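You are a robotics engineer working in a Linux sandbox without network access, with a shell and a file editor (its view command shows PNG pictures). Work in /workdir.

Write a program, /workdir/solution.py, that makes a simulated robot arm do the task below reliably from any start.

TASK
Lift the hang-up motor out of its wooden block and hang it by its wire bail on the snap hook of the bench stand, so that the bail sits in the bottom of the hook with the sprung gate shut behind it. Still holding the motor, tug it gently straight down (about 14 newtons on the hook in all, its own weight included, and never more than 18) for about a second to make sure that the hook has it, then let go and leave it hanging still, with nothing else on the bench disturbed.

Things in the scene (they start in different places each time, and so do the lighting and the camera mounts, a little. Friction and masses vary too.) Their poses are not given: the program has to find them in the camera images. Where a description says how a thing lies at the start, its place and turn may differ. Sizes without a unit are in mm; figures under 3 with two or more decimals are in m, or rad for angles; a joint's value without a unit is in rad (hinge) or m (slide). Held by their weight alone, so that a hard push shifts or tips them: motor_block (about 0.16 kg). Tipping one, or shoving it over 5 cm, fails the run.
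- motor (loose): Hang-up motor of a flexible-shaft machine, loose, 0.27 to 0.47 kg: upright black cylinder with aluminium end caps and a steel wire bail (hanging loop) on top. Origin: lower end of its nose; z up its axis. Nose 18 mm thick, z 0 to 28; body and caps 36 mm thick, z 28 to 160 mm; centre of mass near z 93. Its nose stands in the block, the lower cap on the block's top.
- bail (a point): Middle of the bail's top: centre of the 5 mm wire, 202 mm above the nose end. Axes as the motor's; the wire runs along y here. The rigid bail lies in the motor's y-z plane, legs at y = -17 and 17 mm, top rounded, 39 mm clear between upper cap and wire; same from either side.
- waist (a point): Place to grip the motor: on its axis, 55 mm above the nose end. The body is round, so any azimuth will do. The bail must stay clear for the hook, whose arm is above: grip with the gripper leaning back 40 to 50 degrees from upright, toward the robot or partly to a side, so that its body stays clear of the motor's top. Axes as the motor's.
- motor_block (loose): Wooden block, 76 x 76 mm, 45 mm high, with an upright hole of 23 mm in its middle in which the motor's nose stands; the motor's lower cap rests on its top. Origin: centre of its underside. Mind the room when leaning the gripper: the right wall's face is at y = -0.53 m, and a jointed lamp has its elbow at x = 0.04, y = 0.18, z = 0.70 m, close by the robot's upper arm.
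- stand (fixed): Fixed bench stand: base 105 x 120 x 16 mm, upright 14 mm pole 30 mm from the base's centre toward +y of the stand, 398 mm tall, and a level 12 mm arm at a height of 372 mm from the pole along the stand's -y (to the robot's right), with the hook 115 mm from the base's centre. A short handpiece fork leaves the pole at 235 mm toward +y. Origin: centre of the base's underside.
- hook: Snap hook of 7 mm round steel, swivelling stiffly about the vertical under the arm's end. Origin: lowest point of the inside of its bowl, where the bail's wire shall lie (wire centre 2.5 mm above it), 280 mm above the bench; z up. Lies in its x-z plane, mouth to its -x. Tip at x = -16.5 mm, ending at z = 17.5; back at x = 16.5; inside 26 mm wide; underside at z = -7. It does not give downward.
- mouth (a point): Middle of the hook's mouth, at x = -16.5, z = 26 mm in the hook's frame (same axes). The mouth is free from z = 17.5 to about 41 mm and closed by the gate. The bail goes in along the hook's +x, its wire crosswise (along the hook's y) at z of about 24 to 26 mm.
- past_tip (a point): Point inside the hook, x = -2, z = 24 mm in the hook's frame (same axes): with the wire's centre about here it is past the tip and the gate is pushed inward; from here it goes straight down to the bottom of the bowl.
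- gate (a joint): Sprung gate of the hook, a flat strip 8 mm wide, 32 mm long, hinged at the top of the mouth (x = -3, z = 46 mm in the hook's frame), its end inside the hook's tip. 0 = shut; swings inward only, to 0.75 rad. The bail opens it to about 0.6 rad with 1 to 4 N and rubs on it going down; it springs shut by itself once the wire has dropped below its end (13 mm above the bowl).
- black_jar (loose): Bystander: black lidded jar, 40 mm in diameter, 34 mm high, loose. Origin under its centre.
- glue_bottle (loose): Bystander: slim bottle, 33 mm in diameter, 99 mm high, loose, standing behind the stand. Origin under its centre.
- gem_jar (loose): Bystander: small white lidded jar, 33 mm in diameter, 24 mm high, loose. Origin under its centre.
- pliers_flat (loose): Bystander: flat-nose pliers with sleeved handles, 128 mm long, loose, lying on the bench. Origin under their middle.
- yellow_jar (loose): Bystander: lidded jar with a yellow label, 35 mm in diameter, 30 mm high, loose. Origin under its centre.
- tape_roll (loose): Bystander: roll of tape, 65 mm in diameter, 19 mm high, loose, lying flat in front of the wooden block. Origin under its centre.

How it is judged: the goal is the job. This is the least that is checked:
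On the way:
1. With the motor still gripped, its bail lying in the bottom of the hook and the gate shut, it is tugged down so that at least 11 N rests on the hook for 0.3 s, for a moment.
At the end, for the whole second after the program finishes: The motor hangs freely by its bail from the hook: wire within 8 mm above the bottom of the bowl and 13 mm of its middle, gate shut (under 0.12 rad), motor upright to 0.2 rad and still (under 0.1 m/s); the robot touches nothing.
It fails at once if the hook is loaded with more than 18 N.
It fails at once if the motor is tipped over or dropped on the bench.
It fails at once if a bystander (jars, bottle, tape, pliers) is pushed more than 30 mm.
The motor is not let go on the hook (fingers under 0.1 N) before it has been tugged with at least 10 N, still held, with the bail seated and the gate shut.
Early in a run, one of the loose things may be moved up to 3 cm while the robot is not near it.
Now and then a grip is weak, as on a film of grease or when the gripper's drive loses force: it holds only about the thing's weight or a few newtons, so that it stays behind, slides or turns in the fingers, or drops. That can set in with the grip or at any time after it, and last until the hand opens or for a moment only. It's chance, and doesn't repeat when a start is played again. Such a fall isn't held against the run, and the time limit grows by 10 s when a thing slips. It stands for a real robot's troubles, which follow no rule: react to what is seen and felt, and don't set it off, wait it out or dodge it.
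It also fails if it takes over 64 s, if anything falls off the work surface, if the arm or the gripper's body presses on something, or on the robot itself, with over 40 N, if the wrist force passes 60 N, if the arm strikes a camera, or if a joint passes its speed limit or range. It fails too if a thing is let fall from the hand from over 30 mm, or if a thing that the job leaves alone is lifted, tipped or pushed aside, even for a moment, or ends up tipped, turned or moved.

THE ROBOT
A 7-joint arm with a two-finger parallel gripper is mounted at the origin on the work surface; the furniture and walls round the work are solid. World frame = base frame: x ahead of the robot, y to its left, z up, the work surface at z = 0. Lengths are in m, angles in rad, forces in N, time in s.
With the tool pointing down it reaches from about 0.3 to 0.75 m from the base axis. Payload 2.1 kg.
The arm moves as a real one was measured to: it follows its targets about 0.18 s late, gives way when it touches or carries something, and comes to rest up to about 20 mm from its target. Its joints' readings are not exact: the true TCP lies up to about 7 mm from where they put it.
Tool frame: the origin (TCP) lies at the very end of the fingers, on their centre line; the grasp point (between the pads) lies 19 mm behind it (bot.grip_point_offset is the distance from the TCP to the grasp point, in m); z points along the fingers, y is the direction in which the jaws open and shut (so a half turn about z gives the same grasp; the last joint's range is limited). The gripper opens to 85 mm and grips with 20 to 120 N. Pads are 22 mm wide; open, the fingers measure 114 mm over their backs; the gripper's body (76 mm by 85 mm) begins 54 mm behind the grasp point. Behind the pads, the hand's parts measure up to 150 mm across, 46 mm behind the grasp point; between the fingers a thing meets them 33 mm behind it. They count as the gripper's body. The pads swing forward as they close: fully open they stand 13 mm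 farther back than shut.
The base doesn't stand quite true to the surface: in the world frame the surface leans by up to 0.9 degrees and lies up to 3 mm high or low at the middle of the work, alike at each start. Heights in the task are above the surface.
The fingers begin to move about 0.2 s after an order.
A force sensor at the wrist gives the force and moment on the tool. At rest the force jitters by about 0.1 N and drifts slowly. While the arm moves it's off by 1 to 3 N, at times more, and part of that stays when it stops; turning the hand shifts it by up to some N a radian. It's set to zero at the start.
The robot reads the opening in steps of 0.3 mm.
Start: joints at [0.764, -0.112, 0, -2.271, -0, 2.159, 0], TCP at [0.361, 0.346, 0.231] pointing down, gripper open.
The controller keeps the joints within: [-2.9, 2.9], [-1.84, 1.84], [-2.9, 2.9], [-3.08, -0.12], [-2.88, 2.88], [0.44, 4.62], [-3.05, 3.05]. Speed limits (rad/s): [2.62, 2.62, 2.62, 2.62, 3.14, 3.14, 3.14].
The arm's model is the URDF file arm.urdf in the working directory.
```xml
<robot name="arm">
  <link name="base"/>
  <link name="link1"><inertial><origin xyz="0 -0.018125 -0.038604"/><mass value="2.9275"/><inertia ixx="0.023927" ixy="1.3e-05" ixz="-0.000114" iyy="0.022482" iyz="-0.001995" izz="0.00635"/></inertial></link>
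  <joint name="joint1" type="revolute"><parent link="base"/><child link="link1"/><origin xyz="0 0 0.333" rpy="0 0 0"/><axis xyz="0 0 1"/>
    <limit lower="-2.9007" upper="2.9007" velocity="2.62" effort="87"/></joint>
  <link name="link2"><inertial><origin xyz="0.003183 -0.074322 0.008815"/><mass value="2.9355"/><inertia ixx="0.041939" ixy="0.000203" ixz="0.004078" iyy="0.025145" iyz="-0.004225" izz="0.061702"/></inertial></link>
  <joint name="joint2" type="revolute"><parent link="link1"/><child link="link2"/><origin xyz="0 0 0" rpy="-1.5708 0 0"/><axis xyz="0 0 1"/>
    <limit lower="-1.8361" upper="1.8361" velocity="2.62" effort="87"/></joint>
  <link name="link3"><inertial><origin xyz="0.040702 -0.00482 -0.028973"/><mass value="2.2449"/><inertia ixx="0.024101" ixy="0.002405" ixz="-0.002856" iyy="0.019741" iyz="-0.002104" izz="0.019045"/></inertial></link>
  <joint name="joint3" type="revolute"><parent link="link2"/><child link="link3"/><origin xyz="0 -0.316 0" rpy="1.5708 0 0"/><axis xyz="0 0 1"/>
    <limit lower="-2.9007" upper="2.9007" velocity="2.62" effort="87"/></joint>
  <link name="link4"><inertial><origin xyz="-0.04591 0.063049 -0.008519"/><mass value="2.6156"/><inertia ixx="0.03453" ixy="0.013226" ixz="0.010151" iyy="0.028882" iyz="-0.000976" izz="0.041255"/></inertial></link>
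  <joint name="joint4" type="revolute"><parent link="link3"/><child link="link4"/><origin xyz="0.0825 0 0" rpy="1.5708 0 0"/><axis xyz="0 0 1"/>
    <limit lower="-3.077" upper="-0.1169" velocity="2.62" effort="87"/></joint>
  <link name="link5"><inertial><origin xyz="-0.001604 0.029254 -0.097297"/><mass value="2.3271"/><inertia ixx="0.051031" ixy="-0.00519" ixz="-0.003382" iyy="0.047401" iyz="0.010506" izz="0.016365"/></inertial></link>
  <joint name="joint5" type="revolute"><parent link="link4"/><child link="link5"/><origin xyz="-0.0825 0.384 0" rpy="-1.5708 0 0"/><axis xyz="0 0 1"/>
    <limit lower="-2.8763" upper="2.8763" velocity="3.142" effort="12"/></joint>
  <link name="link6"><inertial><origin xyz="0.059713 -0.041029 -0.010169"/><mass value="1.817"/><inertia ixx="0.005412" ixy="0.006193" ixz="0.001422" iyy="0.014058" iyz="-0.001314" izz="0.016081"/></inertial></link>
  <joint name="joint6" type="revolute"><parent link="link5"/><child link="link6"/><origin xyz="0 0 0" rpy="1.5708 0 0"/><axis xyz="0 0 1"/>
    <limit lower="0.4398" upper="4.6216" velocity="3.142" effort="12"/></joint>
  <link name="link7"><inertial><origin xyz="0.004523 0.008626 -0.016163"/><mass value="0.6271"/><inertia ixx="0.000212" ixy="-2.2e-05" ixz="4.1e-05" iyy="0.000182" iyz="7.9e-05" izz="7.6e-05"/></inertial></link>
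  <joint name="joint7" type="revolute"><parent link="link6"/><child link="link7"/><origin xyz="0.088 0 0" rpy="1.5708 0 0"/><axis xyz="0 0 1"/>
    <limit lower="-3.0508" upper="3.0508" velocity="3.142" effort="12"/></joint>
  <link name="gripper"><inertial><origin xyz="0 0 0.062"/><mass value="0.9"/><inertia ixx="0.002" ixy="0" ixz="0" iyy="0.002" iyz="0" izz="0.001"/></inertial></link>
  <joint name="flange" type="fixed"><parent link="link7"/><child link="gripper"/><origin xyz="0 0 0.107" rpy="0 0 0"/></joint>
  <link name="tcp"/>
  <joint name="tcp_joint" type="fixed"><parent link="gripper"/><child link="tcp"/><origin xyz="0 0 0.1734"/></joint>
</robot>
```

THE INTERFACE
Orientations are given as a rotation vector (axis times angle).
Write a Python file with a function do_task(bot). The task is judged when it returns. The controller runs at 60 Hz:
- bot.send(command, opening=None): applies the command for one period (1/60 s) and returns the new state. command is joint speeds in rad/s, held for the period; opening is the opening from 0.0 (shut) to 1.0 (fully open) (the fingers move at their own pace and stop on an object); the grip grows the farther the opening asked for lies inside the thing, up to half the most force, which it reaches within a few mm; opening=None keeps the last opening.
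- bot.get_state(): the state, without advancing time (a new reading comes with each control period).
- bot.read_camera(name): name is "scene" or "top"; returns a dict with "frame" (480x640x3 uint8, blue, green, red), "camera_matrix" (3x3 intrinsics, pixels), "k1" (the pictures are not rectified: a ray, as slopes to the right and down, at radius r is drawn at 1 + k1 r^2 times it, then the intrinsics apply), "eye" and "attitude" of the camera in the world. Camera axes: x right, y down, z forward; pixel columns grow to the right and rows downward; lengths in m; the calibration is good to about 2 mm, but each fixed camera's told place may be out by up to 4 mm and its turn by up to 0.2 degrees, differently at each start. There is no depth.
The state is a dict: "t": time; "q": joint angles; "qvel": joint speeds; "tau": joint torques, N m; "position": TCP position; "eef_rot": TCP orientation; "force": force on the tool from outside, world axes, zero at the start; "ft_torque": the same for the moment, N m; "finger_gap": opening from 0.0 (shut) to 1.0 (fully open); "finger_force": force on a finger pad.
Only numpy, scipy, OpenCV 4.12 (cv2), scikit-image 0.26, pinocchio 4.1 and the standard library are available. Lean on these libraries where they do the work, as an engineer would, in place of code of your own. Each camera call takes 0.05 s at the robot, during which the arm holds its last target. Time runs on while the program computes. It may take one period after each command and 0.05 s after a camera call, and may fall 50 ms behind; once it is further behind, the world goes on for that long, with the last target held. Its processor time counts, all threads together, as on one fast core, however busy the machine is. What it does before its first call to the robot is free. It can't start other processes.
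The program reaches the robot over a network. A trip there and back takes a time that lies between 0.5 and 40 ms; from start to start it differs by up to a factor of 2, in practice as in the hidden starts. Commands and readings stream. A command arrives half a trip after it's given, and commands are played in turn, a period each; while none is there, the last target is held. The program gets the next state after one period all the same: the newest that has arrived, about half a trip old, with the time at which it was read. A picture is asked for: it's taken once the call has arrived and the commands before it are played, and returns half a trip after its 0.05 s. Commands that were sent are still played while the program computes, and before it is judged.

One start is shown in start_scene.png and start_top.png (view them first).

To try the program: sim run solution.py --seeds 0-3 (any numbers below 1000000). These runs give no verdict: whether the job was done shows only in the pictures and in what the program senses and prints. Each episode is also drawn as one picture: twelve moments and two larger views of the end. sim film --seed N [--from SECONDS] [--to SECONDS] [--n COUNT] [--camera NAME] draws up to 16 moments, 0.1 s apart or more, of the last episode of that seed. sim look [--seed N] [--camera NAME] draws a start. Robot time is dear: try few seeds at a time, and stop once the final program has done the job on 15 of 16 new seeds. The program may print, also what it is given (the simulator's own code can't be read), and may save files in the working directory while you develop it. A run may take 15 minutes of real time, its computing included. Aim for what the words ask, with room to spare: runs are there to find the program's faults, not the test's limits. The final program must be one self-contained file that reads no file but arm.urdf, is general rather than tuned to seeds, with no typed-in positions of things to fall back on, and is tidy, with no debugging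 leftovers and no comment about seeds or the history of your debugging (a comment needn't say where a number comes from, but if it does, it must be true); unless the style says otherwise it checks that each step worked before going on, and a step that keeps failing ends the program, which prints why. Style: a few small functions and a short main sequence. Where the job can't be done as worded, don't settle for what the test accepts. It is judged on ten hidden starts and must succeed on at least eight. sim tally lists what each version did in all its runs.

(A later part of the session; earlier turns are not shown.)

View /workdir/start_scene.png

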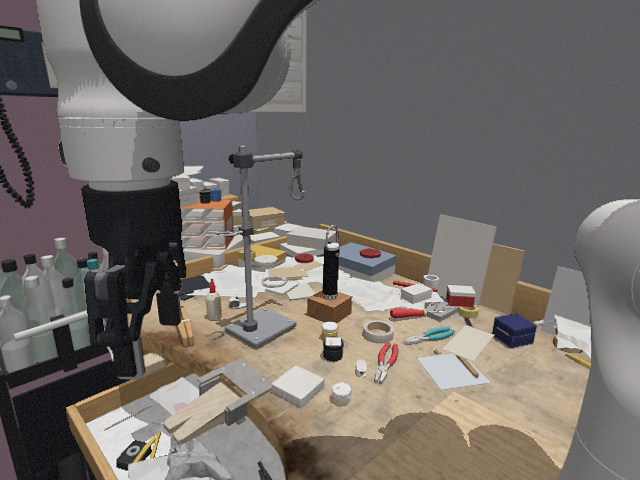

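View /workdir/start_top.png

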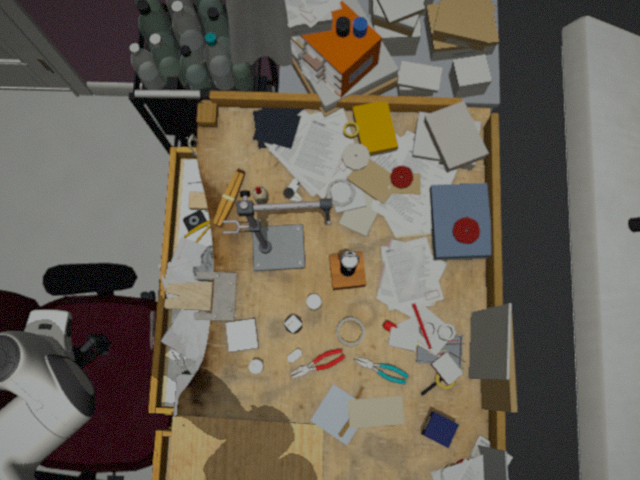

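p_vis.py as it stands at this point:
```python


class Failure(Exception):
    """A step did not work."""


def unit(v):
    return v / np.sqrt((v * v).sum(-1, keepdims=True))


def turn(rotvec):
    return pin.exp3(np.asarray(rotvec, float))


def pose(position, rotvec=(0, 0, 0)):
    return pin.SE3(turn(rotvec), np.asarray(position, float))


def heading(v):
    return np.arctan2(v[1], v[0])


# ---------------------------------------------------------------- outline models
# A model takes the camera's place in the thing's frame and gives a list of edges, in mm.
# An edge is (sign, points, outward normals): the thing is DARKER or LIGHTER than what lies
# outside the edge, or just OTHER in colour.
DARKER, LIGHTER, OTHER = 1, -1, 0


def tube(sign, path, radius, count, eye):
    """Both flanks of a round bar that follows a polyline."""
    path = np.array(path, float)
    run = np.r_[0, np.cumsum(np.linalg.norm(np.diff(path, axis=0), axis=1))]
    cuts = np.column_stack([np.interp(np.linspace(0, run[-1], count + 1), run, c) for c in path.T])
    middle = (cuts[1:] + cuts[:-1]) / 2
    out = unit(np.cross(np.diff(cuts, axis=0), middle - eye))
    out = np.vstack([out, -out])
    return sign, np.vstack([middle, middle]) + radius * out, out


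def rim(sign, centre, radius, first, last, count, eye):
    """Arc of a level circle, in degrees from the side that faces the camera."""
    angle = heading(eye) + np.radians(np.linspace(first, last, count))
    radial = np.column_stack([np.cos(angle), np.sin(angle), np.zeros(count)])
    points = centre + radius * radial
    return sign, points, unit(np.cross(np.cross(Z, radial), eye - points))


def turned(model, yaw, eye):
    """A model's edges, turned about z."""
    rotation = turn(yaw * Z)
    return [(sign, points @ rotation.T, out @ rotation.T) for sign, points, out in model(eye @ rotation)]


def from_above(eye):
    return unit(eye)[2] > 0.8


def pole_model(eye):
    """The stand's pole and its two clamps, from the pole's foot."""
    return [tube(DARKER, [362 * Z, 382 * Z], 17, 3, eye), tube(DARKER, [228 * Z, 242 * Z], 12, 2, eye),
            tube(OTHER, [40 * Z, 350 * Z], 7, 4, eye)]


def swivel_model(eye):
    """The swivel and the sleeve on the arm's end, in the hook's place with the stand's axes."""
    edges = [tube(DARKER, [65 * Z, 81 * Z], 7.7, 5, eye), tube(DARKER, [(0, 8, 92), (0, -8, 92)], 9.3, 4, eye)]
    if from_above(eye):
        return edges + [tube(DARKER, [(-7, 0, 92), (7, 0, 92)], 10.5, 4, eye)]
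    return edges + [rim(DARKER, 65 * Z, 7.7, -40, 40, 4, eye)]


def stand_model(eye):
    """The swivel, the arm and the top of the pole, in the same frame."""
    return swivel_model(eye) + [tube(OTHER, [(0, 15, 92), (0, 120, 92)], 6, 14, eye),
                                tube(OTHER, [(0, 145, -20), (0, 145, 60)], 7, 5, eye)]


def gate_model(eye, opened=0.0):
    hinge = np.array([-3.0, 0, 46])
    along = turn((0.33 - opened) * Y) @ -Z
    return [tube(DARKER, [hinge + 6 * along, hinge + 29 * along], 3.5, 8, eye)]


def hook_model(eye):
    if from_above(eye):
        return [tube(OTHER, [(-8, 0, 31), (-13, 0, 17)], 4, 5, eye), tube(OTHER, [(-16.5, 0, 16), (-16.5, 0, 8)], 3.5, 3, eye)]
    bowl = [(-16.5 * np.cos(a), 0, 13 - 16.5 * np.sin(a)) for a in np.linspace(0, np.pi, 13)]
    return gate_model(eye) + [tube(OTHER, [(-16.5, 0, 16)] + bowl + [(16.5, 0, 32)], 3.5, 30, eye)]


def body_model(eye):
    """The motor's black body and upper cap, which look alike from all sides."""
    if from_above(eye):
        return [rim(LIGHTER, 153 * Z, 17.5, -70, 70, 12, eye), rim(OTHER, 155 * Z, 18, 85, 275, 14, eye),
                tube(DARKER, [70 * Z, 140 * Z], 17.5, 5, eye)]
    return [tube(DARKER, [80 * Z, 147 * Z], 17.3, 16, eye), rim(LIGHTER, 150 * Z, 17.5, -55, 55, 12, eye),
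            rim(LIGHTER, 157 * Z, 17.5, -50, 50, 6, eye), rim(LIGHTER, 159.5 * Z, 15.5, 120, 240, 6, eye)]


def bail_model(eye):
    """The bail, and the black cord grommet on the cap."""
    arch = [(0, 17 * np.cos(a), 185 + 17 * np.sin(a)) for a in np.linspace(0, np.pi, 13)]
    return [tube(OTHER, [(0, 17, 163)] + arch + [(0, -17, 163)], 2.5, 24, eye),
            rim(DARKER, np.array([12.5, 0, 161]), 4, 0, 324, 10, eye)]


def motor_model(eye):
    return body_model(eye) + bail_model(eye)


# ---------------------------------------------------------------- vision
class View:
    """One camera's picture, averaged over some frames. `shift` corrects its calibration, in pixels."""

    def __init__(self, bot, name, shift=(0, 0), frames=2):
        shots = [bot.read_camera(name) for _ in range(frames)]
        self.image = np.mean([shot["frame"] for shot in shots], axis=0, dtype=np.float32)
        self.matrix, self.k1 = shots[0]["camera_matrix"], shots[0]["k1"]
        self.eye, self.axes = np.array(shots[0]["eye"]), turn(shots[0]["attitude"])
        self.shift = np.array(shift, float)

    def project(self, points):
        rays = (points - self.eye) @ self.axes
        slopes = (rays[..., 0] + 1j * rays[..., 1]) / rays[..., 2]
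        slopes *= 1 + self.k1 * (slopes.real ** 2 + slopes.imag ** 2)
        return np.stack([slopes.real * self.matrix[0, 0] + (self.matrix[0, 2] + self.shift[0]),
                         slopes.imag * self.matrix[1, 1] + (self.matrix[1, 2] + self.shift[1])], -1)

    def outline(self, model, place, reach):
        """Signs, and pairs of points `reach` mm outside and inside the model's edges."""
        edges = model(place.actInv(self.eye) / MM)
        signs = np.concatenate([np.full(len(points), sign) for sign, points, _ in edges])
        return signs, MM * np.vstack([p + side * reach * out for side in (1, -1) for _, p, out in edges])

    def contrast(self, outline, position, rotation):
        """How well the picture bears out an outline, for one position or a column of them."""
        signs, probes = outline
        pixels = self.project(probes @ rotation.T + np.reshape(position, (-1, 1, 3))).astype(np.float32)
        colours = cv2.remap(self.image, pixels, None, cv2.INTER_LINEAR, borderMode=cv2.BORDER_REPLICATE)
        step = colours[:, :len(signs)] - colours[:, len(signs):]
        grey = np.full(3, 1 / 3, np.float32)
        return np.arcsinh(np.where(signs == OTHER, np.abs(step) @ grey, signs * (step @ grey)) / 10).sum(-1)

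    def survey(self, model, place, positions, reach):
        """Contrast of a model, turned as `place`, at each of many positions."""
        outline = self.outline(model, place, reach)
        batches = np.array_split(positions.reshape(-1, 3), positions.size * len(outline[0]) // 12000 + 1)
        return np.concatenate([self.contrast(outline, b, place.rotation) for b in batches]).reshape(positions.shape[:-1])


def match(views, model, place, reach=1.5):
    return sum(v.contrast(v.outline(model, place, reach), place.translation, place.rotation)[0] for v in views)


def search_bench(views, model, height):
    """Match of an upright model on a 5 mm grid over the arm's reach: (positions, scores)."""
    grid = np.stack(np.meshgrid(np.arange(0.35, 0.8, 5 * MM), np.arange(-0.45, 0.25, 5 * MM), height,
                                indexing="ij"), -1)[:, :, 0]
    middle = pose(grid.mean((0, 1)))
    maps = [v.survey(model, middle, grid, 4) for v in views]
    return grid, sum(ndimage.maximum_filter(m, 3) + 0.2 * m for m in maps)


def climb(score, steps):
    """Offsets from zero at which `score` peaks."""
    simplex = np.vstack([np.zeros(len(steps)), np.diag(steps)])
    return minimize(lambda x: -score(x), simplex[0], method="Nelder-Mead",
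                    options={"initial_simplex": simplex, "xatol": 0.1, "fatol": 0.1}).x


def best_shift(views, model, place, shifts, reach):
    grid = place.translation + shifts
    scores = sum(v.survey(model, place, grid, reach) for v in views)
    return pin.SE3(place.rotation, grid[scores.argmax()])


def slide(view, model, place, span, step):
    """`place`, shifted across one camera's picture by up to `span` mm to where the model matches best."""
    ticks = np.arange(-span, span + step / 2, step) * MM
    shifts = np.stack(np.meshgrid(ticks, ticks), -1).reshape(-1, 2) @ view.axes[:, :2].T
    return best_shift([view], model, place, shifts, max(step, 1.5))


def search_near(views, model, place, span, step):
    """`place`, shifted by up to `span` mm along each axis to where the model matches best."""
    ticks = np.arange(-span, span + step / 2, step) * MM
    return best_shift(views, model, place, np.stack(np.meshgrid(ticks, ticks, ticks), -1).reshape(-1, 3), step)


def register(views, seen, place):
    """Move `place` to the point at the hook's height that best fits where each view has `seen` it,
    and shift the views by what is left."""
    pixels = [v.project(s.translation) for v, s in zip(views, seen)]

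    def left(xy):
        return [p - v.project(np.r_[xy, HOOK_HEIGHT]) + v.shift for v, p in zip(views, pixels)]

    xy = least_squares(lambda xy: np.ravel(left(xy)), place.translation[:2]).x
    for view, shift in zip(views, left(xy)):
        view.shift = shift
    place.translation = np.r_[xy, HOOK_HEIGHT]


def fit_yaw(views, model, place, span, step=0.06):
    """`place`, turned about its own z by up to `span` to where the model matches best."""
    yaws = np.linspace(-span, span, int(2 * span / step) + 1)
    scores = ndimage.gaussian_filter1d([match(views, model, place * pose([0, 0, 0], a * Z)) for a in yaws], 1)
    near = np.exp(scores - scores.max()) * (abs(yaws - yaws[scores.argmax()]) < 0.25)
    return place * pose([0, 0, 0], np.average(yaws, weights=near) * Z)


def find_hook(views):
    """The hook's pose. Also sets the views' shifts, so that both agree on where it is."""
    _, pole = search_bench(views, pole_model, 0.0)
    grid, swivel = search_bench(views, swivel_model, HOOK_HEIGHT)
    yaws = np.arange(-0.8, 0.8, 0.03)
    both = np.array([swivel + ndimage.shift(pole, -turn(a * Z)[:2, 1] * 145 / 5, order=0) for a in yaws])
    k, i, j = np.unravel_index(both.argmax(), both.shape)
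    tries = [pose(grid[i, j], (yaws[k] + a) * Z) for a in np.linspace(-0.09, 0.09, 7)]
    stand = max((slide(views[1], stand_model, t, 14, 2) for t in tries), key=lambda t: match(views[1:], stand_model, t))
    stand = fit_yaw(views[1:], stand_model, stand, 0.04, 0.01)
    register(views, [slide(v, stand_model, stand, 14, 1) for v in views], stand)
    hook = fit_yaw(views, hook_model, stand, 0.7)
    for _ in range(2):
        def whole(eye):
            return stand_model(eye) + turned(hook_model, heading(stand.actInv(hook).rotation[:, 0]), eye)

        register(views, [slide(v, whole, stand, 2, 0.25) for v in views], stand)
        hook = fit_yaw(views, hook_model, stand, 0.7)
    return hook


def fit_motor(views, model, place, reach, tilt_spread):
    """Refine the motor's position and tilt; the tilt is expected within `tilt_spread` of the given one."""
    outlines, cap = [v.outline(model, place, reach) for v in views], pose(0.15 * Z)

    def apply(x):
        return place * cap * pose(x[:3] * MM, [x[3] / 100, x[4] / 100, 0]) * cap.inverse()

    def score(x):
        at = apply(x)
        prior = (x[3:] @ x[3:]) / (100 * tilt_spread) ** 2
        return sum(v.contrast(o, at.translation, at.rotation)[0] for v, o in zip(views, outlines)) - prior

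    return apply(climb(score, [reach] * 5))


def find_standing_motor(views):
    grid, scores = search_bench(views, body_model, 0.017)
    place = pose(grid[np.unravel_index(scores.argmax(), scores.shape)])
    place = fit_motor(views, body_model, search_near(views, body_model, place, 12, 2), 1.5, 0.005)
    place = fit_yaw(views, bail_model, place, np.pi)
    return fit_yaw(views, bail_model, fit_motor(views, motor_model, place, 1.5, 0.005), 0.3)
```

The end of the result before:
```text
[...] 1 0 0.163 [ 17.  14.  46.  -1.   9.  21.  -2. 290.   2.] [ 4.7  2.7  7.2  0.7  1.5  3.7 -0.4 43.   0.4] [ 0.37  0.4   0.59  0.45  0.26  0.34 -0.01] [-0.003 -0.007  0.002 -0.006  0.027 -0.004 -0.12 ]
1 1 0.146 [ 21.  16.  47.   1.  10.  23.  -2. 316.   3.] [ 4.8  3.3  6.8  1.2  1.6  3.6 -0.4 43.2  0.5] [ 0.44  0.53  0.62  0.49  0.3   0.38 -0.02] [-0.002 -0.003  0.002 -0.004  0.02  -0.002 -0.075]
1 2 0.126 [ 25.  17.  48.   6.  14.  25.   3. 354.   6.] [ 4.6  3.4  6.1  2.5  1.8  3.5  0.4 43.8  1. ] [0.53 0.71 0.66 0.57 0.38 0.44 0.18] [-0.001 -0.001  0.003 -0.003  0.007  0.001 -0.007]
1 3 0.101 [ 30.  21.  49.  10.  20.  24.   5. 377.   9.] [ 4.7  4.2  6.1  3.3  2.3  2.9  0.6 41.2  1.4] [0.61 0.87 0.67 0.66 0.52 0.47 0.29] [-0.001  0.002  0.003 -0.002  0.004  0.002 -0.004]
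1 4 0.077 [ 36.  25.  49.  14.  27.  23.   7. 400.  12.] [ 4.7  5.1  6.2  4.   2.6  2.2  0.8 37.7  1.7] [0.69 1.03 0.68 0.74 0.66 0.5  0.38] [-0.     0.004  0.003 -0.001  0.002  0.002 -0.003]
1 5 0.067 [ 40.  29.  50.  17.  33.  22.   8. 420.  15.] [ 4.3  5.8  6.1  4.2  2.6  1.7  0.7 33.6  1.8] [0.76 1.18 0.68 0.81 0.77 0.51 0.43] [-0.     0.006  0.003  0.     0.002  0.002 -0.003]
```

```bash
cd /workdir; cat > p_arm.py <<'E'


# ---------------------------------------------------------------- arm
# The arm acts as springs toward its target, one at each joint and one at the flange, with dry
# friction in the joints. The figures agree with a fit to its logged motion.
JOINT_SPRINGS = np.diag([40.0, 30, 50, 25, 35, 25, 10])
FLANGE_SPRINGS = np.diag([400.0] * 3 + [15.0] * 3)
JOINT_FRICTION = np.array([0.72, 1.12, 0.68, 0.85, 0.78, 0.48, 0.43])
LAG_PERIODS = 12
KI, KS, V0, FC, SM = 2.5, 4.0, 0.012, 0.9, 0.5


class Arm:
    """Tracks a joint reference `q`, making up for friction and sag, and can lean on things with `push`."""

    def __init__(self, bot):
        self.bot, self.state = bot, bot.get_state()
        self.model = pin.buildModelFromUrdf("arm.urdf")
        self.data = self.model.createData()
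        self.tcp, self.flange = self.model.getFrameId("tcp"), self.model.getFrameId("gripper")
        self.q = self.target = np.array(self.state["q"])
        self.past = deque([self.q] * LAG_PERIODS, LAG_PERIODS)
        self.forces = deque([self.state["force"]], 30)
        self.trim, self.drive, self.push = np.zeros(7), np.zeros(7), np.zeros(7)

    def forward(self, q):
        pin.framesForwardKinematics(self.model, self.data, q)
        return self.data.oMf[self.tcp].copy()

    def jacobian(self, q, frame):
        return pin.computeFrameJacobian(self.model, self.data, q, frame, pin.LOCAL_WORLD_ALIGNED)

    def inverse(self, goal, q, rounds=2, pull=0.002):
        """Joint angles near `q` for a tool pose, drawing the elbow toward the upright plane."""
        for _ in range(rounds):
            at, jacobian = self.forward(q), self.jacobian(q, self.tcp)
            error = np.r_[goal.translation - at.translation, pin.log3(goal.rotation @ at.rotation.T)]
            elbow = -pull * q * np.eye(7)[2]
            change = elbow + jacobian.T @ np.linalg.solve(jacobian @ jacobian.T + 1e-4 * np.eye(6), error - jacobian @ elbow)
            q = np.clip(q + change / max(1, abs(change).max() / 0.2),
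                        self.model.lowerPositionLimit + 0.1, self.model.upperPositionLimit - 0.1)
        return q

    def pose(self):
        return pose(self.state["position"], self.state["eef_rot"])

    def force(self, periods=4):
        return np.mean(list(self.forces)[-periods:], axis=0)

    def step(self, q, opening=None, track=True):
        """One period toward `q`. Without `track` the arm stays a plain spring."""
        if track:
            error = self.past[0] - self.state["q"]
            speed = (q - self.q) / DT
            self.trim = np.clip(self.trim + KI * DT * error / (1 + (speed / 0.2) ** 2), -0.08, 0.08)
            self.drive += SM * (FC * np.clip((speed + KS * error) / V0, -1, 1) - self.drive)
        jacobian = self.jacobian(q, self.flange)
        stiffness = JOINT_SPRINGS + jacobian.T @ FLANGE_SPRINGS @ jacobian
        target = q + self.trim + np.linalg.solve(stiffness, JOINT_FRICTION * self.drive + self.push)
        command = np.clip((target - self.target) / DT, -2, 2)
        self.state = self.bot.send(command, opening)
        self.q, self.target = q, self.target + command * DT
        self.past.append(q)
        self.forces.append(self.state["force"])

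    def hold(self, seconds, opening=None, track=False):
        for _ in range(round(seconds / DT)):
            self.step(self.q, opening, track)

    def swing(self, q, seconds):
        start = self.q
        for u in ease(seconds):
            self.step(start + u * (q - start))

    def move(self, goal, speed, stop=lambda: False):
        """Straight line at a mean `speed`. False if `stop` ended it early."""
        start = self.forward(self.q)
        shift, spin = goal.translation - start.translation, pin.log3(goal.rotation @ start.rotation.T)
        length = max(np.linalg.norm(shift), 0.18 * np.linalg.norm(spin))
        for u in np.r_[ease(0.3 + length / speed), np.ones(LAG_PERIODS)]:
            self.step(self.inverse(pin.SE3(turn(u * spin) @ start.rotation, start.translation + u * shift), self.q))
            if stop():
                return False
        return True

    def settle(self, within=0.7 * MM):
        """Come to rest at the reference."""
        goal, calm = self.forward(self.q), 0
        for _ in range(90):
            self.step(self.q)
            off = self.pose().actInv(goal)
            near = np.linalg.norm(off.translation) < within and np.linalg.norm(pin.log3(off.rotation)) < 8 * within
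            calm = calm + 1 if near else 0
            if calm > 8:
                break
        self.drive[:] = 0
        self.hold(0.1)


def ease(seconds):
    return (1 - np.cos(np.linspace(0, np.pi, round(seconds / DT) + 1)[1:])) / 2
E
cat > toy.py <<'E'
import pickle,sys
exec(open('p_head.py').read()+open('p_vis.py').read()+open('p_arm.py').read())
np.set_printoptions(precision=2,suppress=True,linewidth=160)
class Toy:
    def __init__(s,q,lag=5,fs=1,arm=0.1):
        s.m=pin.buildModelFromUrdf('arm.urdf');s.d=s.m.createData();s.q=np.array(q);s.v=np.zeros(7);s.tg=s.q.copy();s.Q=deque([s.tg]*(lag+1),lag+1);s.t=0;s.F=np.zeros(3)
        s.f=np.array([.73,1.13,.68,.84,.78,.48,.43])*fs;s.arm=arm;s.log=[];s.fr=np.zeros(7)
    def get_state(s):
        pin.framesForwardKinematics(s.m,s.d,s.q);T=s.d.oMf[s.m.getFrameId('tcp')]
        return dict(t=s.t,q=s.q.copy(),position=T.translation.copy(),eef_rot=pin.log3(T.rotation),force=s.F.copy())
    def send(s,c,o=None):
        s.tg=s.tg+np.array(c)*DT;s.Q.append(s.tg);h=DT/3
        J=pin.computeFrameJacobian(s.m,s.d,s.q,s.m.getFrameId('gripper'),pin.LOCAL_WORLD_ALIGNED).copy()
        Jt=pin.computeFrameJacobian(s.m,s.d,s.q,s.m.getFrameId('tcp'),pin.LOCAL_WORLD_ALIGNED).copy()
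        K=JOINT_SPRINGS+J.T@FLANGE_SPRINGS@J;D=np.diag([4,6,5,5,3,2,1])+J.T@np.diag([37]*3+[2]*3)@J
        M=pin.crba(s.m,s.d,s.q);M=np.triu(M)+np.triu(M,1).T+s.arm*np.eye(7);A=M+h*D
        for _ in range(3):
            b=M@s.v+h*(K@(s.Q[0]-s.q)+Jt[:3].T@s.F);v=s.v.copy()
            for it in range(8):
                for j in range(7):
                    r=b[j]-A[j]@v+A[j,j]*v[j];v[j]=np.sign(r)*max(abs(r)-h*s.f[j],0)/A[j,j]
            s.v=v;s.q=s.q+h*v
        s.t+=DT;st=s.get_state();s.log.append(st);return st
def test(lag,fs):
    b=Toy([-.37,.04,.05,-2.43,1.6,2.6,.83],lag,fs);a=Arm(b);out=[]
    for dv,sp,F in (([0,0,.045],.06,[0,0,-4]),([.02,.003,0],.03,[0,0,-4]),([.033,0,0],.02,[-2,0,-4]),([0,0,-.02],.02,[0,0,-4]),([-.003,.004,.002],.02,[0,0,-4]),([-.06,.03,.02],.08,[0,0,-4])):
        s=a.forward(a.q);g=pin.SE3(s.rotation,s.translation+dv);n=len(b.log);b.F=np.array(F,float);t=b.t;a.move(g,sp);t1=b.t;a.settle();t2=b.t;a.hold(.3)
        P=np.array([x['position'] for x in b.log[n:]])-s.translation;u=unit(np.array(dv));lat=np.linalg.norm(P-np.outer(P@u,u),axis=1).max()
        out.append([lat*1e3,((P@u).max()-np.linalg.norm(dv))*1e3,np.linalg.norm(P[-1]-dv)*1e3,t2-t1])
    return np.array(out)
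if __name__=='__main__':
    L=pickle.load(open('d/r1.pkl','rb'));S=L['s']
    for lag in (4,5,6):
        b=Toy(S[0][0]['q'],lag);E=np.array([b.send(s[1])['position']-s[0]['position'] for s in S[:680]]);print('replay',lag,np.sqrt((E[200:]**2).mean(0))*1e3,E.std(0)*1e3)
    for KI,KS,V0,FC in [(2.5,4,.012,.9),(2.5,4,.012,.7),(2.5,2,.012,.9),(2.5,2,.006,.9),(1.5,4,.012,.9),(3.5,2,.012,.8),(2.5,8,.012,.8),(2,1,.005,.9),(2,0,.005,1)]:
        r=np.array([test(l,f) for l,f in((5,1),(7,1.15),(7,.85))]);print(KI,KS,V0,FC,'lat',r[:,:,0].max(0),'over',r[:,:,1].max(0),'fin',r[:,:,2].max(0),'T',r[:,:,3].mean(1))
E
OMP_NUM_THREADS=1 python toy.py
```

```text
replay 4 [1.59 1.89 3.08] [1.21 2.41 1.15]
replay 5 [1.37 1.87 3.33] [0.57 0.92 1.17]
replay 6 [1.24 1.86 3.67] [1.18 1.92 1.39]
2.5 4 0.012 0.9 lat [4.24 2.58 2.6  1.37 3.7  2.33] over [ 4.46  1.22  0.31  0.63 -0.05  4.02] fin [1.17 0.91 0.55 0.75 0.65 0.68] T [0.64 1.13 0.67]
2.5 4 0.012 0.7 lat [4.03 3.21 3.46 2.05 2.88 2.79] over [ 4.95  1.46  0.38  1.55 -0.1   4.37] fin [1.44 1.93 0.67 0.61 0.53 0.58] T [1.08 1.54 0.88]
2.5 2 0.012 0.9 lat [4.51 4.16 3.12 1.88 4.32 4.22] over [4.53 1.05 1.06 2.35 0.3  4.59] fin [0.6  1.2  1.05 0.48 0.77 0.98] T [0.98 1.36 1.27]
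2.5 2 0.006 0.9 lat [5.13 2.8  2.55 1.49 4.58 1.84] over [5.17 1.31 1.06 2.32 0.45 4.09] fin [1.03 1.11 0.68 0.54 0.66 0.61] T [0.49 1.6  0.74]
1.5 4 0.012 0.9 lat [4.33 2.96 1.88 2.02 2.55 2.64] over [ 1.37  0.66  0.38  0.27 -0.34  3.57] fin [1.08 0.82 0.59 0.54 0.94 1.02] T [0.93 1.12 0.94]
3.5 2 0.012 0.8 lat [4.28 4.22 5.45 2.34 3.72 2.68] over [ 7.49  1.5   1.53  4.63 -0.16  4.93] fin [0.62 1.11 0.67 0.36 0.42 1.1 ] T [0.73 1.36 0.95]
2.5 8 0.012 0.8 lat [3.66 2.62 3.7  1.76 2.5  2.72] over [4.52 1.7  1.25 0.2  0.57 4.46] fin [1.61 1.56 0.43 0.48 0.62 0.72] T [0.97 1.36 0.93]
2 1 0.005 0.9 lat [5.45 3.07 2.14 1.58 4.1  4.61] over [3.55 0.79 1.12 1.55 0.22 4.09] fin [0.6  1.   1.13 1.06 1.07 1.  ] T [1.14 1.58 1.38]
2 0 0.005 1 lat [5.76 3.84 3.43 2.18 4.76 4.66] over [3.24 0.75 1.25 1.84 2.47 4.11] fin [0.86 0.93 1.35 1.2  1.84 1.51] T [1.05 1.46 1.53]
```

```bash
cd /workdir; python - <<'E'
s=open('p_arm.py').read()
s=s.replace("KI, KS, V0, FC, SM = 2.5, 4.0, 0.012, 0.9, 0.5","KI, KS, V0, FC, SM, KP, LEAD = 2.5, 4.0, 0.012, 0.9, 0.5, 0, 0")
s=s.replace("""        if track:
            error = self.past[0] - self.state["q"]
            speed = (q - self.q) / DT
""","""        speed = (q - self.q) / DT
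        if track:
            error = self.past[0] - self.state["q"]
            self.p = KP * error
""").replace("target = q + self.trim","target = q + LEAD * speed + self.p + self.trim").replace("        self.trim, self.drive","        self.p=0\n        self.trim, self.drive")
open('p_arm.py','w').write(s)
E
cat > tune.py <<'E'
import toy,numpy as np
from multiprocessing import Pool
def ev(p):
    toy.KI,toy.KS,toy.V0,toy.FC,toy.SM,toy.KP,toy.LEAD,toy.LAG_PERIODS=p
    r=np.array([toy.test(l,f) for l,f in((5,1),(7,1.15),(7,.85))])
    return r[:,1:,0].mean()+r[:,1:,1].clip(0).mean()*.5+r[:,:,2].mean()+2*r[:,:,3].mean(),p,r
rg=np.random.default_rng(0);P=[]
for i in range(70):
    lead=rg.choice([0,.06,.1]);P.append((rg.choice([1.5,2.5,3.5]),rg.choice([2,4,8]),rg.choice([.006,.012,.025]),rg.choice([.8,.9,1]),rg.choice([.5,1]),rg.choice([0,.4,.8]),lead,int(rg.choice([12,14])-lead*60)))
with Pool(4) as p: R=sorted(p.map(ev,P),key=lambda x:x[0])
for c,p,r in R[:10]: print(round(c,2),np.array(p,float)*[1,1,1e3,1,1,1,1,1],'lat',r[:,:,0].max(0),'over',r[:,:,1].max(0),'fin',r[:,:,2].max(0),'T',r[:,:,3].mean(1))
E
time OMP_NUM_THREADS=1 python tune.py
```

```text
3.3 [ 3.5  4.  25.   0.9  1.   0.8  0.  14. ] lat [3.54 3.21 2.72 1.56 1.43 2.05] over [ 0.33  0.09  0.06 -0.08  0.67  0.14] fin [0.7  0.6  0.66 0.5  0.63 0.57] T [0.56 0.53 0.49]
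3.3 [ 3.5  4.  25.   0.9  1.   0.8  0.  14. ] lat [3.54 3.21 2.72 1.56 1.43 2.05] over [ 0.33  0.09  0.06 -0.08  0.67  0.14] fin [0.7  0.6  0.66 0.5  0.63 0.57] T [0.56 0.53 0.49]
3.54 [ 3.5  8.   6.   1.   1.   0.   0.  14. ] lat [3.68 1.93 2.29 1.32 1.24 1.67] over [3.23 0.75 0.57 0.52 0.73 1.82] fin [0.58 0.85 0.61 0.61 0.99 0.66] T [0.47 1.07 0.5 ]
4.1 [ 2.5  4.   6.   0.9  1.   0.8  0.  14. ] lat [3.8  2.36 2.43 1.12 2.   3.84] over [-0.43  0.41  0.13 -0.09  0.9   0.39] fin [0.94 0.62 0.29 0.67 0.71 0.68] T [0.94 0.99 0.65]
4.13 [ 2.5   8.   12.    0.9   1.    0.4   0.06  8.  ] lat [3.44 1.92 1.89 1.12 3.11 2.05] over [ 1.31  1.39  0.39 -0.34  0.93  3.5 ] fin [0.55 0.7  0.53 0.62 0.85 0.74] T [0.51 1.09 0.72]
4.19 [ 3.5   8.   12.    1.    1.    0.4   0.06  8.  ] lat [3.49 1.72 1.6  1.24 2.31 2.05] over [2.34 1.71 0.36 1.04 1.38 3.79] fin [0.67 0.63 0.78 0.74 0.62 0.76] T [0.44 0.89 1.12]
4.2 [ 2.5  8.  12.   0.9  1.   0.8  0.  14. ] lat [3.28 2.28 2.11 1.62 2.65 2.34] over [-0.13  0.55  0.38  1.03  0.52  0.48] fin [1.03 0.89 1.11 0.63 0.71 0.64] T [1.09 1.03 0.57]
4.21 [ 2.5  2.   6.   1.   1.   0.   0.  14. ] lat [5.52 3.33 2.07 1.65 2.81 3.03] over [ 3.22  0.21  0.12  0.41 -0.42  1.68] fin [0.62 0.59 0.58 0.56 0.66 0.61] T [1.09 0.79 0.74]
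4.21 [3.5 2.  6.  1.  0.5 0.4 0.1 8. ] lat [4.43 2.27 1.93 1.07 1.48 2.  ] over [1.61 1.56 0.37 0.14 2.53 3.69] fin [0.68 0.67 0.54 0.61 0.81 1.18] T [0.52 0.88 1.03]
4.22 [3.5  8.   6.   0.8  1.   0.4  0.06 8.  ] lat [3.31 1.61 2.7  1.19 2.73 2.36] over [2.12 1.68 0.52 0.75 1.5  3.88] fin [0.57 0.71 0.66 0.78 0.94 0.64] T [0.59 1.1  0.64]

real	0m49.205s
user	2m53.167s
sys	0m0.373s
```

```bash
cd /workdir; python - <<'E'
s=open('p_arm.py').read()
s=s.replace("KI, KS, V0, FC, SM, KP, LEAD = 2.5, 4.0, 0.012, 0.9, 0.5, 0, 0\n","").replace("LAG_PERIODS = 12","LAG_PERIODS = 14")
s=s.replace("""        self.p=0
        self.trim, self.drive, self.push = np.zeros(7), np.zeros(7), np.zeros(7)""","""        self.trim, self.drive, self.error, self.push = np.zeros((4, 7))""")
a=s.index("        speed = (q - self.q) / DT");b=s.index("        jacobian = self.jacobian(q, self.flange)")
s=s[:a]+'''        if track:
            speed, self.error = (q - self.q) / DT, self.past[0] - self.state["q"]
            self.trim = np.clip(self.trim + 3.5 * DT * self.error / (1 + (speed / 0.2) ** 2), -0.1, 0.1)
            self.drive = 0.9 * np.clip((speed + 5 * self.error) / 0.02, -1, 1)
'''+s[b:]
s=s.replace("q + LEAD * speed + self.p + self.trim","q + self.trim + 0.7 * self.error")
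s=s.replace("    def swing(",'''    def press(self, force, point):
        """One period as a plain spring that also pushes with `force` at a `point` in the world."""
        wrench = np.r_[force, np.cross(point - self.state["position"], force)]
        self.push = self.jacobian(self.q, self.tcp).T @ wrench
        self.step(self.q, track=False)

    def anchor(self):
        """Take where the arm is as the reference, without changing its target."""
        self.q = np.array(self.state["q"])
        self.past.extend([self.q] * LAG_PERIODS)
        self.trim = self.target - self.q
        self.drive, self.error, self.push = np.zeros((3, 7))

    def swing(''')
s=s.replace("        self.drive[:] = 0\n","        self.drive = np.zeros(7)\n")
open('p_arm.py','w').write(s)

s=open('p_vis.py').read()
a=s.index('def find_standing_motor')
s=s[:a]+'''def refine_motor(views, place, tilt_spread):
    """Best whole-motor fit near `place`, tried from several turns about its axis."""
    tries = [search_near(views, motor_model, place * pose([0, 0, 0], a * Z), 1.5, 1.5) for a in np.linspace(-0.4, 0.4, 7)]
    place = max(tries, key=lambda t: match(views, motor_model, t))
    place = fit_yaw(views, bail_model, fit_motor(views, motor_model, place, 1.5, tilt_spread), 0.15)
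    return place


def find_standing_motor(views):
    grid, scores = search_bench(views, body_model, 0.017)
    place = pose(grid[np.unravel_index(scores.argmax(), scores.shape)])
    place = fit_motor(views, body_model, search_near(views, body_model, place, 12, 2), 1.5, 0.005)
    return refine_motor(views, fit_yaw(views, bail_model, place, np.pi), 0.005)


def find_held_motor(views, expected):
    return refine_motor(views, search_near(views, motor_model, expected, 16, 2), 0.015)


def gate_angle(views, hook):
    angles = np.arange(0, 0.8, 0.1)
    return angles[np.argmax([match(views[:1], lambda eye: gate_model(eye, a), hook) for a in angles])]
'''
s=s.replace("tube(DARKER, [80 * Z, 147 * Z], 17.3, 16, eye)","tube(DARKER, [90 * Z, 147 * Z], 17.3, 16, eye)")
open('p_vis.py','w').write(s)
E
cat > p_task.py <<'E'


LEAN = np.radians(48)
BAIL = 0.202 * Z
WAIST = 0.062 * Z


def shifted(place, by):
    return pin.SE3(place.rotation, place.translation + by)


class Job:
    def __init__(self, bot):
        self.bot, self.arm = bot, Arm(bot)
        self.views = [View(bot, name, frames=3) for name in ("scene", "top")]
        self.hook = find_hook(self.views)
        self.in_hand = None

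    def look(self):
        self.views = [View(self.bot, name, old.shift) for name, old in zip(("scene", "top"), self.views)]
        return self.views

    def motor(self):
        return self.arm.pose() * self.in_hand

    def wire(self):
        return self.hook.actInv(self.motor().act(BAIL)) / MM

    def measure(self, tag):
        expected = self.motor()
        seen = find_held_motor(self.look(), expected)
        note('held', expected.homogeneous, self.hook.homogeneous, self.views[0].shift, self.views[1].shift, seen.homogeneous, tag)
        d = expected.actInv(seen)
        print(tag, 't', self.arm.state['t'], 'dcap', np.round((seen.act(.16 * Z) - expected.act(.16 * Z)) / MM, 1), 'drot', np.degrees(pin.log3(d.rotation)).round(1), 'score', [round(match([v], motor_model, seen)) for v in self.views], 'F', self.arm.force().round(1), round(self.arm.state['finger_force']))
        self.in_hand = self.arm.pose().actInv(seen)

    def carry(self, motor, speed, stop=lambda: False):
        return self.arm.move(motor * self.in_hand.inverse(), speed, stop)

    def at_hook(self, x, z):
        return self.hook * pose(np.array([x, 0, z]) * MM - BAIL)


def grasp_pose(job, motor):
    twist = (heading(job.hook.rotation[:, 0]) - heading(motor.rotation[:, 0]) + np.pi / 4) % np.pi - np.pi / 4
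    azimuth = max(heading(motor.translation) + 0.35, min(0.45 - twist, 0.45))
    rotation = turn(azimuth * Z) @ turn((np.pi - LEAN) * Y)
    return pin.SE3(rotation, motor.act(WAIST) + rotation[:, 2] * job.bot.grip_point_offset)


def swing_over(job):
    arm = job.arm
    grasp = grasp_pose(job, find_standing_motor(job.views))
    q = arm.inverse(shifted(grasp * pose(-0.15 * Z), 0.03 * Z), np.array([-0.4, 0, 0, -2.4, 2, 2.6, 0.7]), 60, 0.2)
    arm.swing(np.array([q[0], -0.25, 0, -2.45, 0.3, 2.1, 0.6]), 1.7)
    arm.swing(q, 1.6)
    arm.move(grasp * pose(-0.08 * Z), 0.12)


def pick(job):
    arm = job.arm
    arm.hold(0.3, track=True)
    motor = find_standing_motor(job.look())
    grasp = grasp_pose(job, motor)
    print('motor', motor.translation, np.degrees(heading(motor.rotation[:, 0])).round(), 'az', np.degrees(heading(grasp.rotation[:, 2])).round(), 'hook', job.hook.translation, np.degrees(heading(job.hook.rotation[:, 0])).round(), match(job.views, motor_model, motor))
    arm.move(grasp * pose(-0.06 * Z), 0.08)
    arm.move(grasp, 0.07)
    arm.settle()
    job.empty = arm.force()
    job.in_hand = arm.pose().actInv(motor)
    arm.hold(0.9, opening=0.0)
    job.measure('grip')
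    arm.anchor()
    job.carry(shifted(job.motor(), 0.043 * Z), 0.05)
    arm.settle(2 * MM)
    job.measure('lift')
    job.weight = (job.empty - arm.force())[2]
    print('weight', job.weight)


def present(job):
    arm = job.arm
    x, y, z = job.wire()
    if x > -55:
        job.carry(shifted(job.motor(), job.hook.rotation[:, 0] * (-55 - x) * MM), 0.1)
    job.carry(job.at_hook(-55, 20), 0.1)
    arm.settle(2 * MM)
    job.measure('far')
    job.carry(job.at_hook(-34, 25), 0.04)
    arm.settle()
    job.measure('near')
    print(job.wire(), np.degrees(pin.log3(job.hook.actInv(job.motor()).rotation)))


def thread(job):
    arm = job.arm
    job.free = arm.force()
    blocked = lambda: np.linalg.norm(arm.force() - job.free) > 8
    for x, z in ((-27, 25), (-3, 25), (-1, 5)):
        ok = job.carry(job.at_hook(x, z), 0.02, blocked)
        print(ok, arm.state['t'], job.wire().round(1), (arm.force() - job.free).round(1))
        if not ok:
            raise Failure('blocked')


def lean(job, load, seconds):
    arm, good = job.arm, 0
    for _ in range(240):
        lack = load * Z - (arm.force(3) - job.free)
        job.push = np.clip(job.push - np.clip([1.5, 1.5, 2.5] * lack, -10, 10) * DT, [-5, -5, -22], 5)
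        arm.press(job.push, job.hook.translation)
        good = good + DT if abs(lack[2]) < 1.2 else 0
        if good >= seconds or job.wire()[2] < -8:
            break
    print('lean', load, good, arm.state['t'], job.wire().round(1), (arm.force() - job.free).round(1), job.push.round(1))


def do_task(bot):
    job = Job(bot)
    arm = job.arm
    swing_over(job)
    pick(job)
    present(job)
    thread(job)
    arm.hold(0.2)
    arm.anchor()
    job.push = np.zeros(3)
    lean(job, 5, 0.1)
    job.measure('seat')
    print(job.wire(), gate_angle(job.views, job.hook))
    lean(job, 14, 1.0)
    lean(job, job.weight, 0.2)
    arm.hold(0.8, opening=1.0)
    arm.anchor()
    m = job.motor()
    arm.move(arm.pose() * pose(-0.1 * Z), 0.08)
    job.in_hand = arm.pose().actInv(m)
    job.measure('end')
    print(job.wire(), gate_angle(job.views, job.hook))
E
cat > sw.py <<'E'
from toy import *
exec(open('p_task.py').read())
b=Toy([0.764, -0.112, 0, -2.271, -0, 2.159, 0]);a=Arm(b)
for mp in ([.54,-.13],[.54,-.28],[.65,-.13],[.65,-.28]):
  for az in (np.arctan2(mp[1],mp[0])+.35,.45):
    R=turn(az*Z)@turn((np.pi-LEAN)*Y);g=pin.SE3(R,np.r_[mp,.079]+R[:,2]*.0187)
    q=a.inverse(shifted(g*pose(-.15*Z),.03*Z),np.array([-0.4, 0, 0, -2.4, 2, 2.6, 0.7]), 60, 0.2);via=np.array([q[0], -0.25, 0, -2.45, 0.3, 2.1, 0.6])
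    Q=np.vstack([np.linspace(b.q,via,30),np.linspace(via,q,30)]);P=np.array([a.forward(x).act(np.array([0,s*.057,0])) for x in Q for s in(-1,0,1)])
    print(mp,round(az,2),q,'maxx',P[:,0].max().round(3),'minz',P[:,2].min().round(3),'miny',P[:,1].min().round(3),'dmotor',np.linalg.norm(P[:,:2]-mp,axis=1).min().round(3))
E
python sw.py; cat > mk.sh <<'E'
cat p_head.py p_vis.py p_arm.py p_task.py p_dev.py > dev.py
E
sh mk.sh
```

```text
[0.54, -0.13] 0.11 [-0.32 -0.38  0.   -2.81  1.81  2.81  1.02] maxx 0.535 minz 0.197 miny -0.198 dmotor 0.014
[0.54, -0.13] 0.45 [-0.61 -0.23 -0.   -2.67  1.34  2.41  1.01] maxx 0.488 minz 0.197 miny -0.224 dmotor 0.076
[0.54, -0.28] -0.13 [-0.55 -0.21 -0.   -2.65  1.84  2.82  1.  ] maxx 0.525 minz 0.197 miny -0.324 dmotor 0.031
[0.54, -0.28] 0.45 [-0.9   0.06 -0.   -2.33  1.13  2.21  0.99] maxx 0.488 minz 0.197 miny -0.374 dmotor 0.098
[0.65, -0.13] 0.15 [-0.26 -0.06  0.   -2.48  1.81  2.83  1.03] maxx 0.602 minz 0.197 miny -0.201 dmotor 0.048
[0.65, -0.13] 0.45 [-0.46  0.03 -0.   -2.39  1.39  2.5   1.08] maxx 0.587 minz 0.197 miny -0.224 dmotor 0.085
[0.65, -0.28] -0.06 [-0.46  0.06 -0.   -2.35  1.76  2.84  1.09] maxx 0.593 minz 0.197 miny -0.331 dmotor 0.062
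[0.65, -0.28] 0.45 [-0.74  0.25 -0.   -2.09  1.17  2.3   1.11] maxx 0.587 minz 0.197 miny -0.374 dmotor 0.098
```

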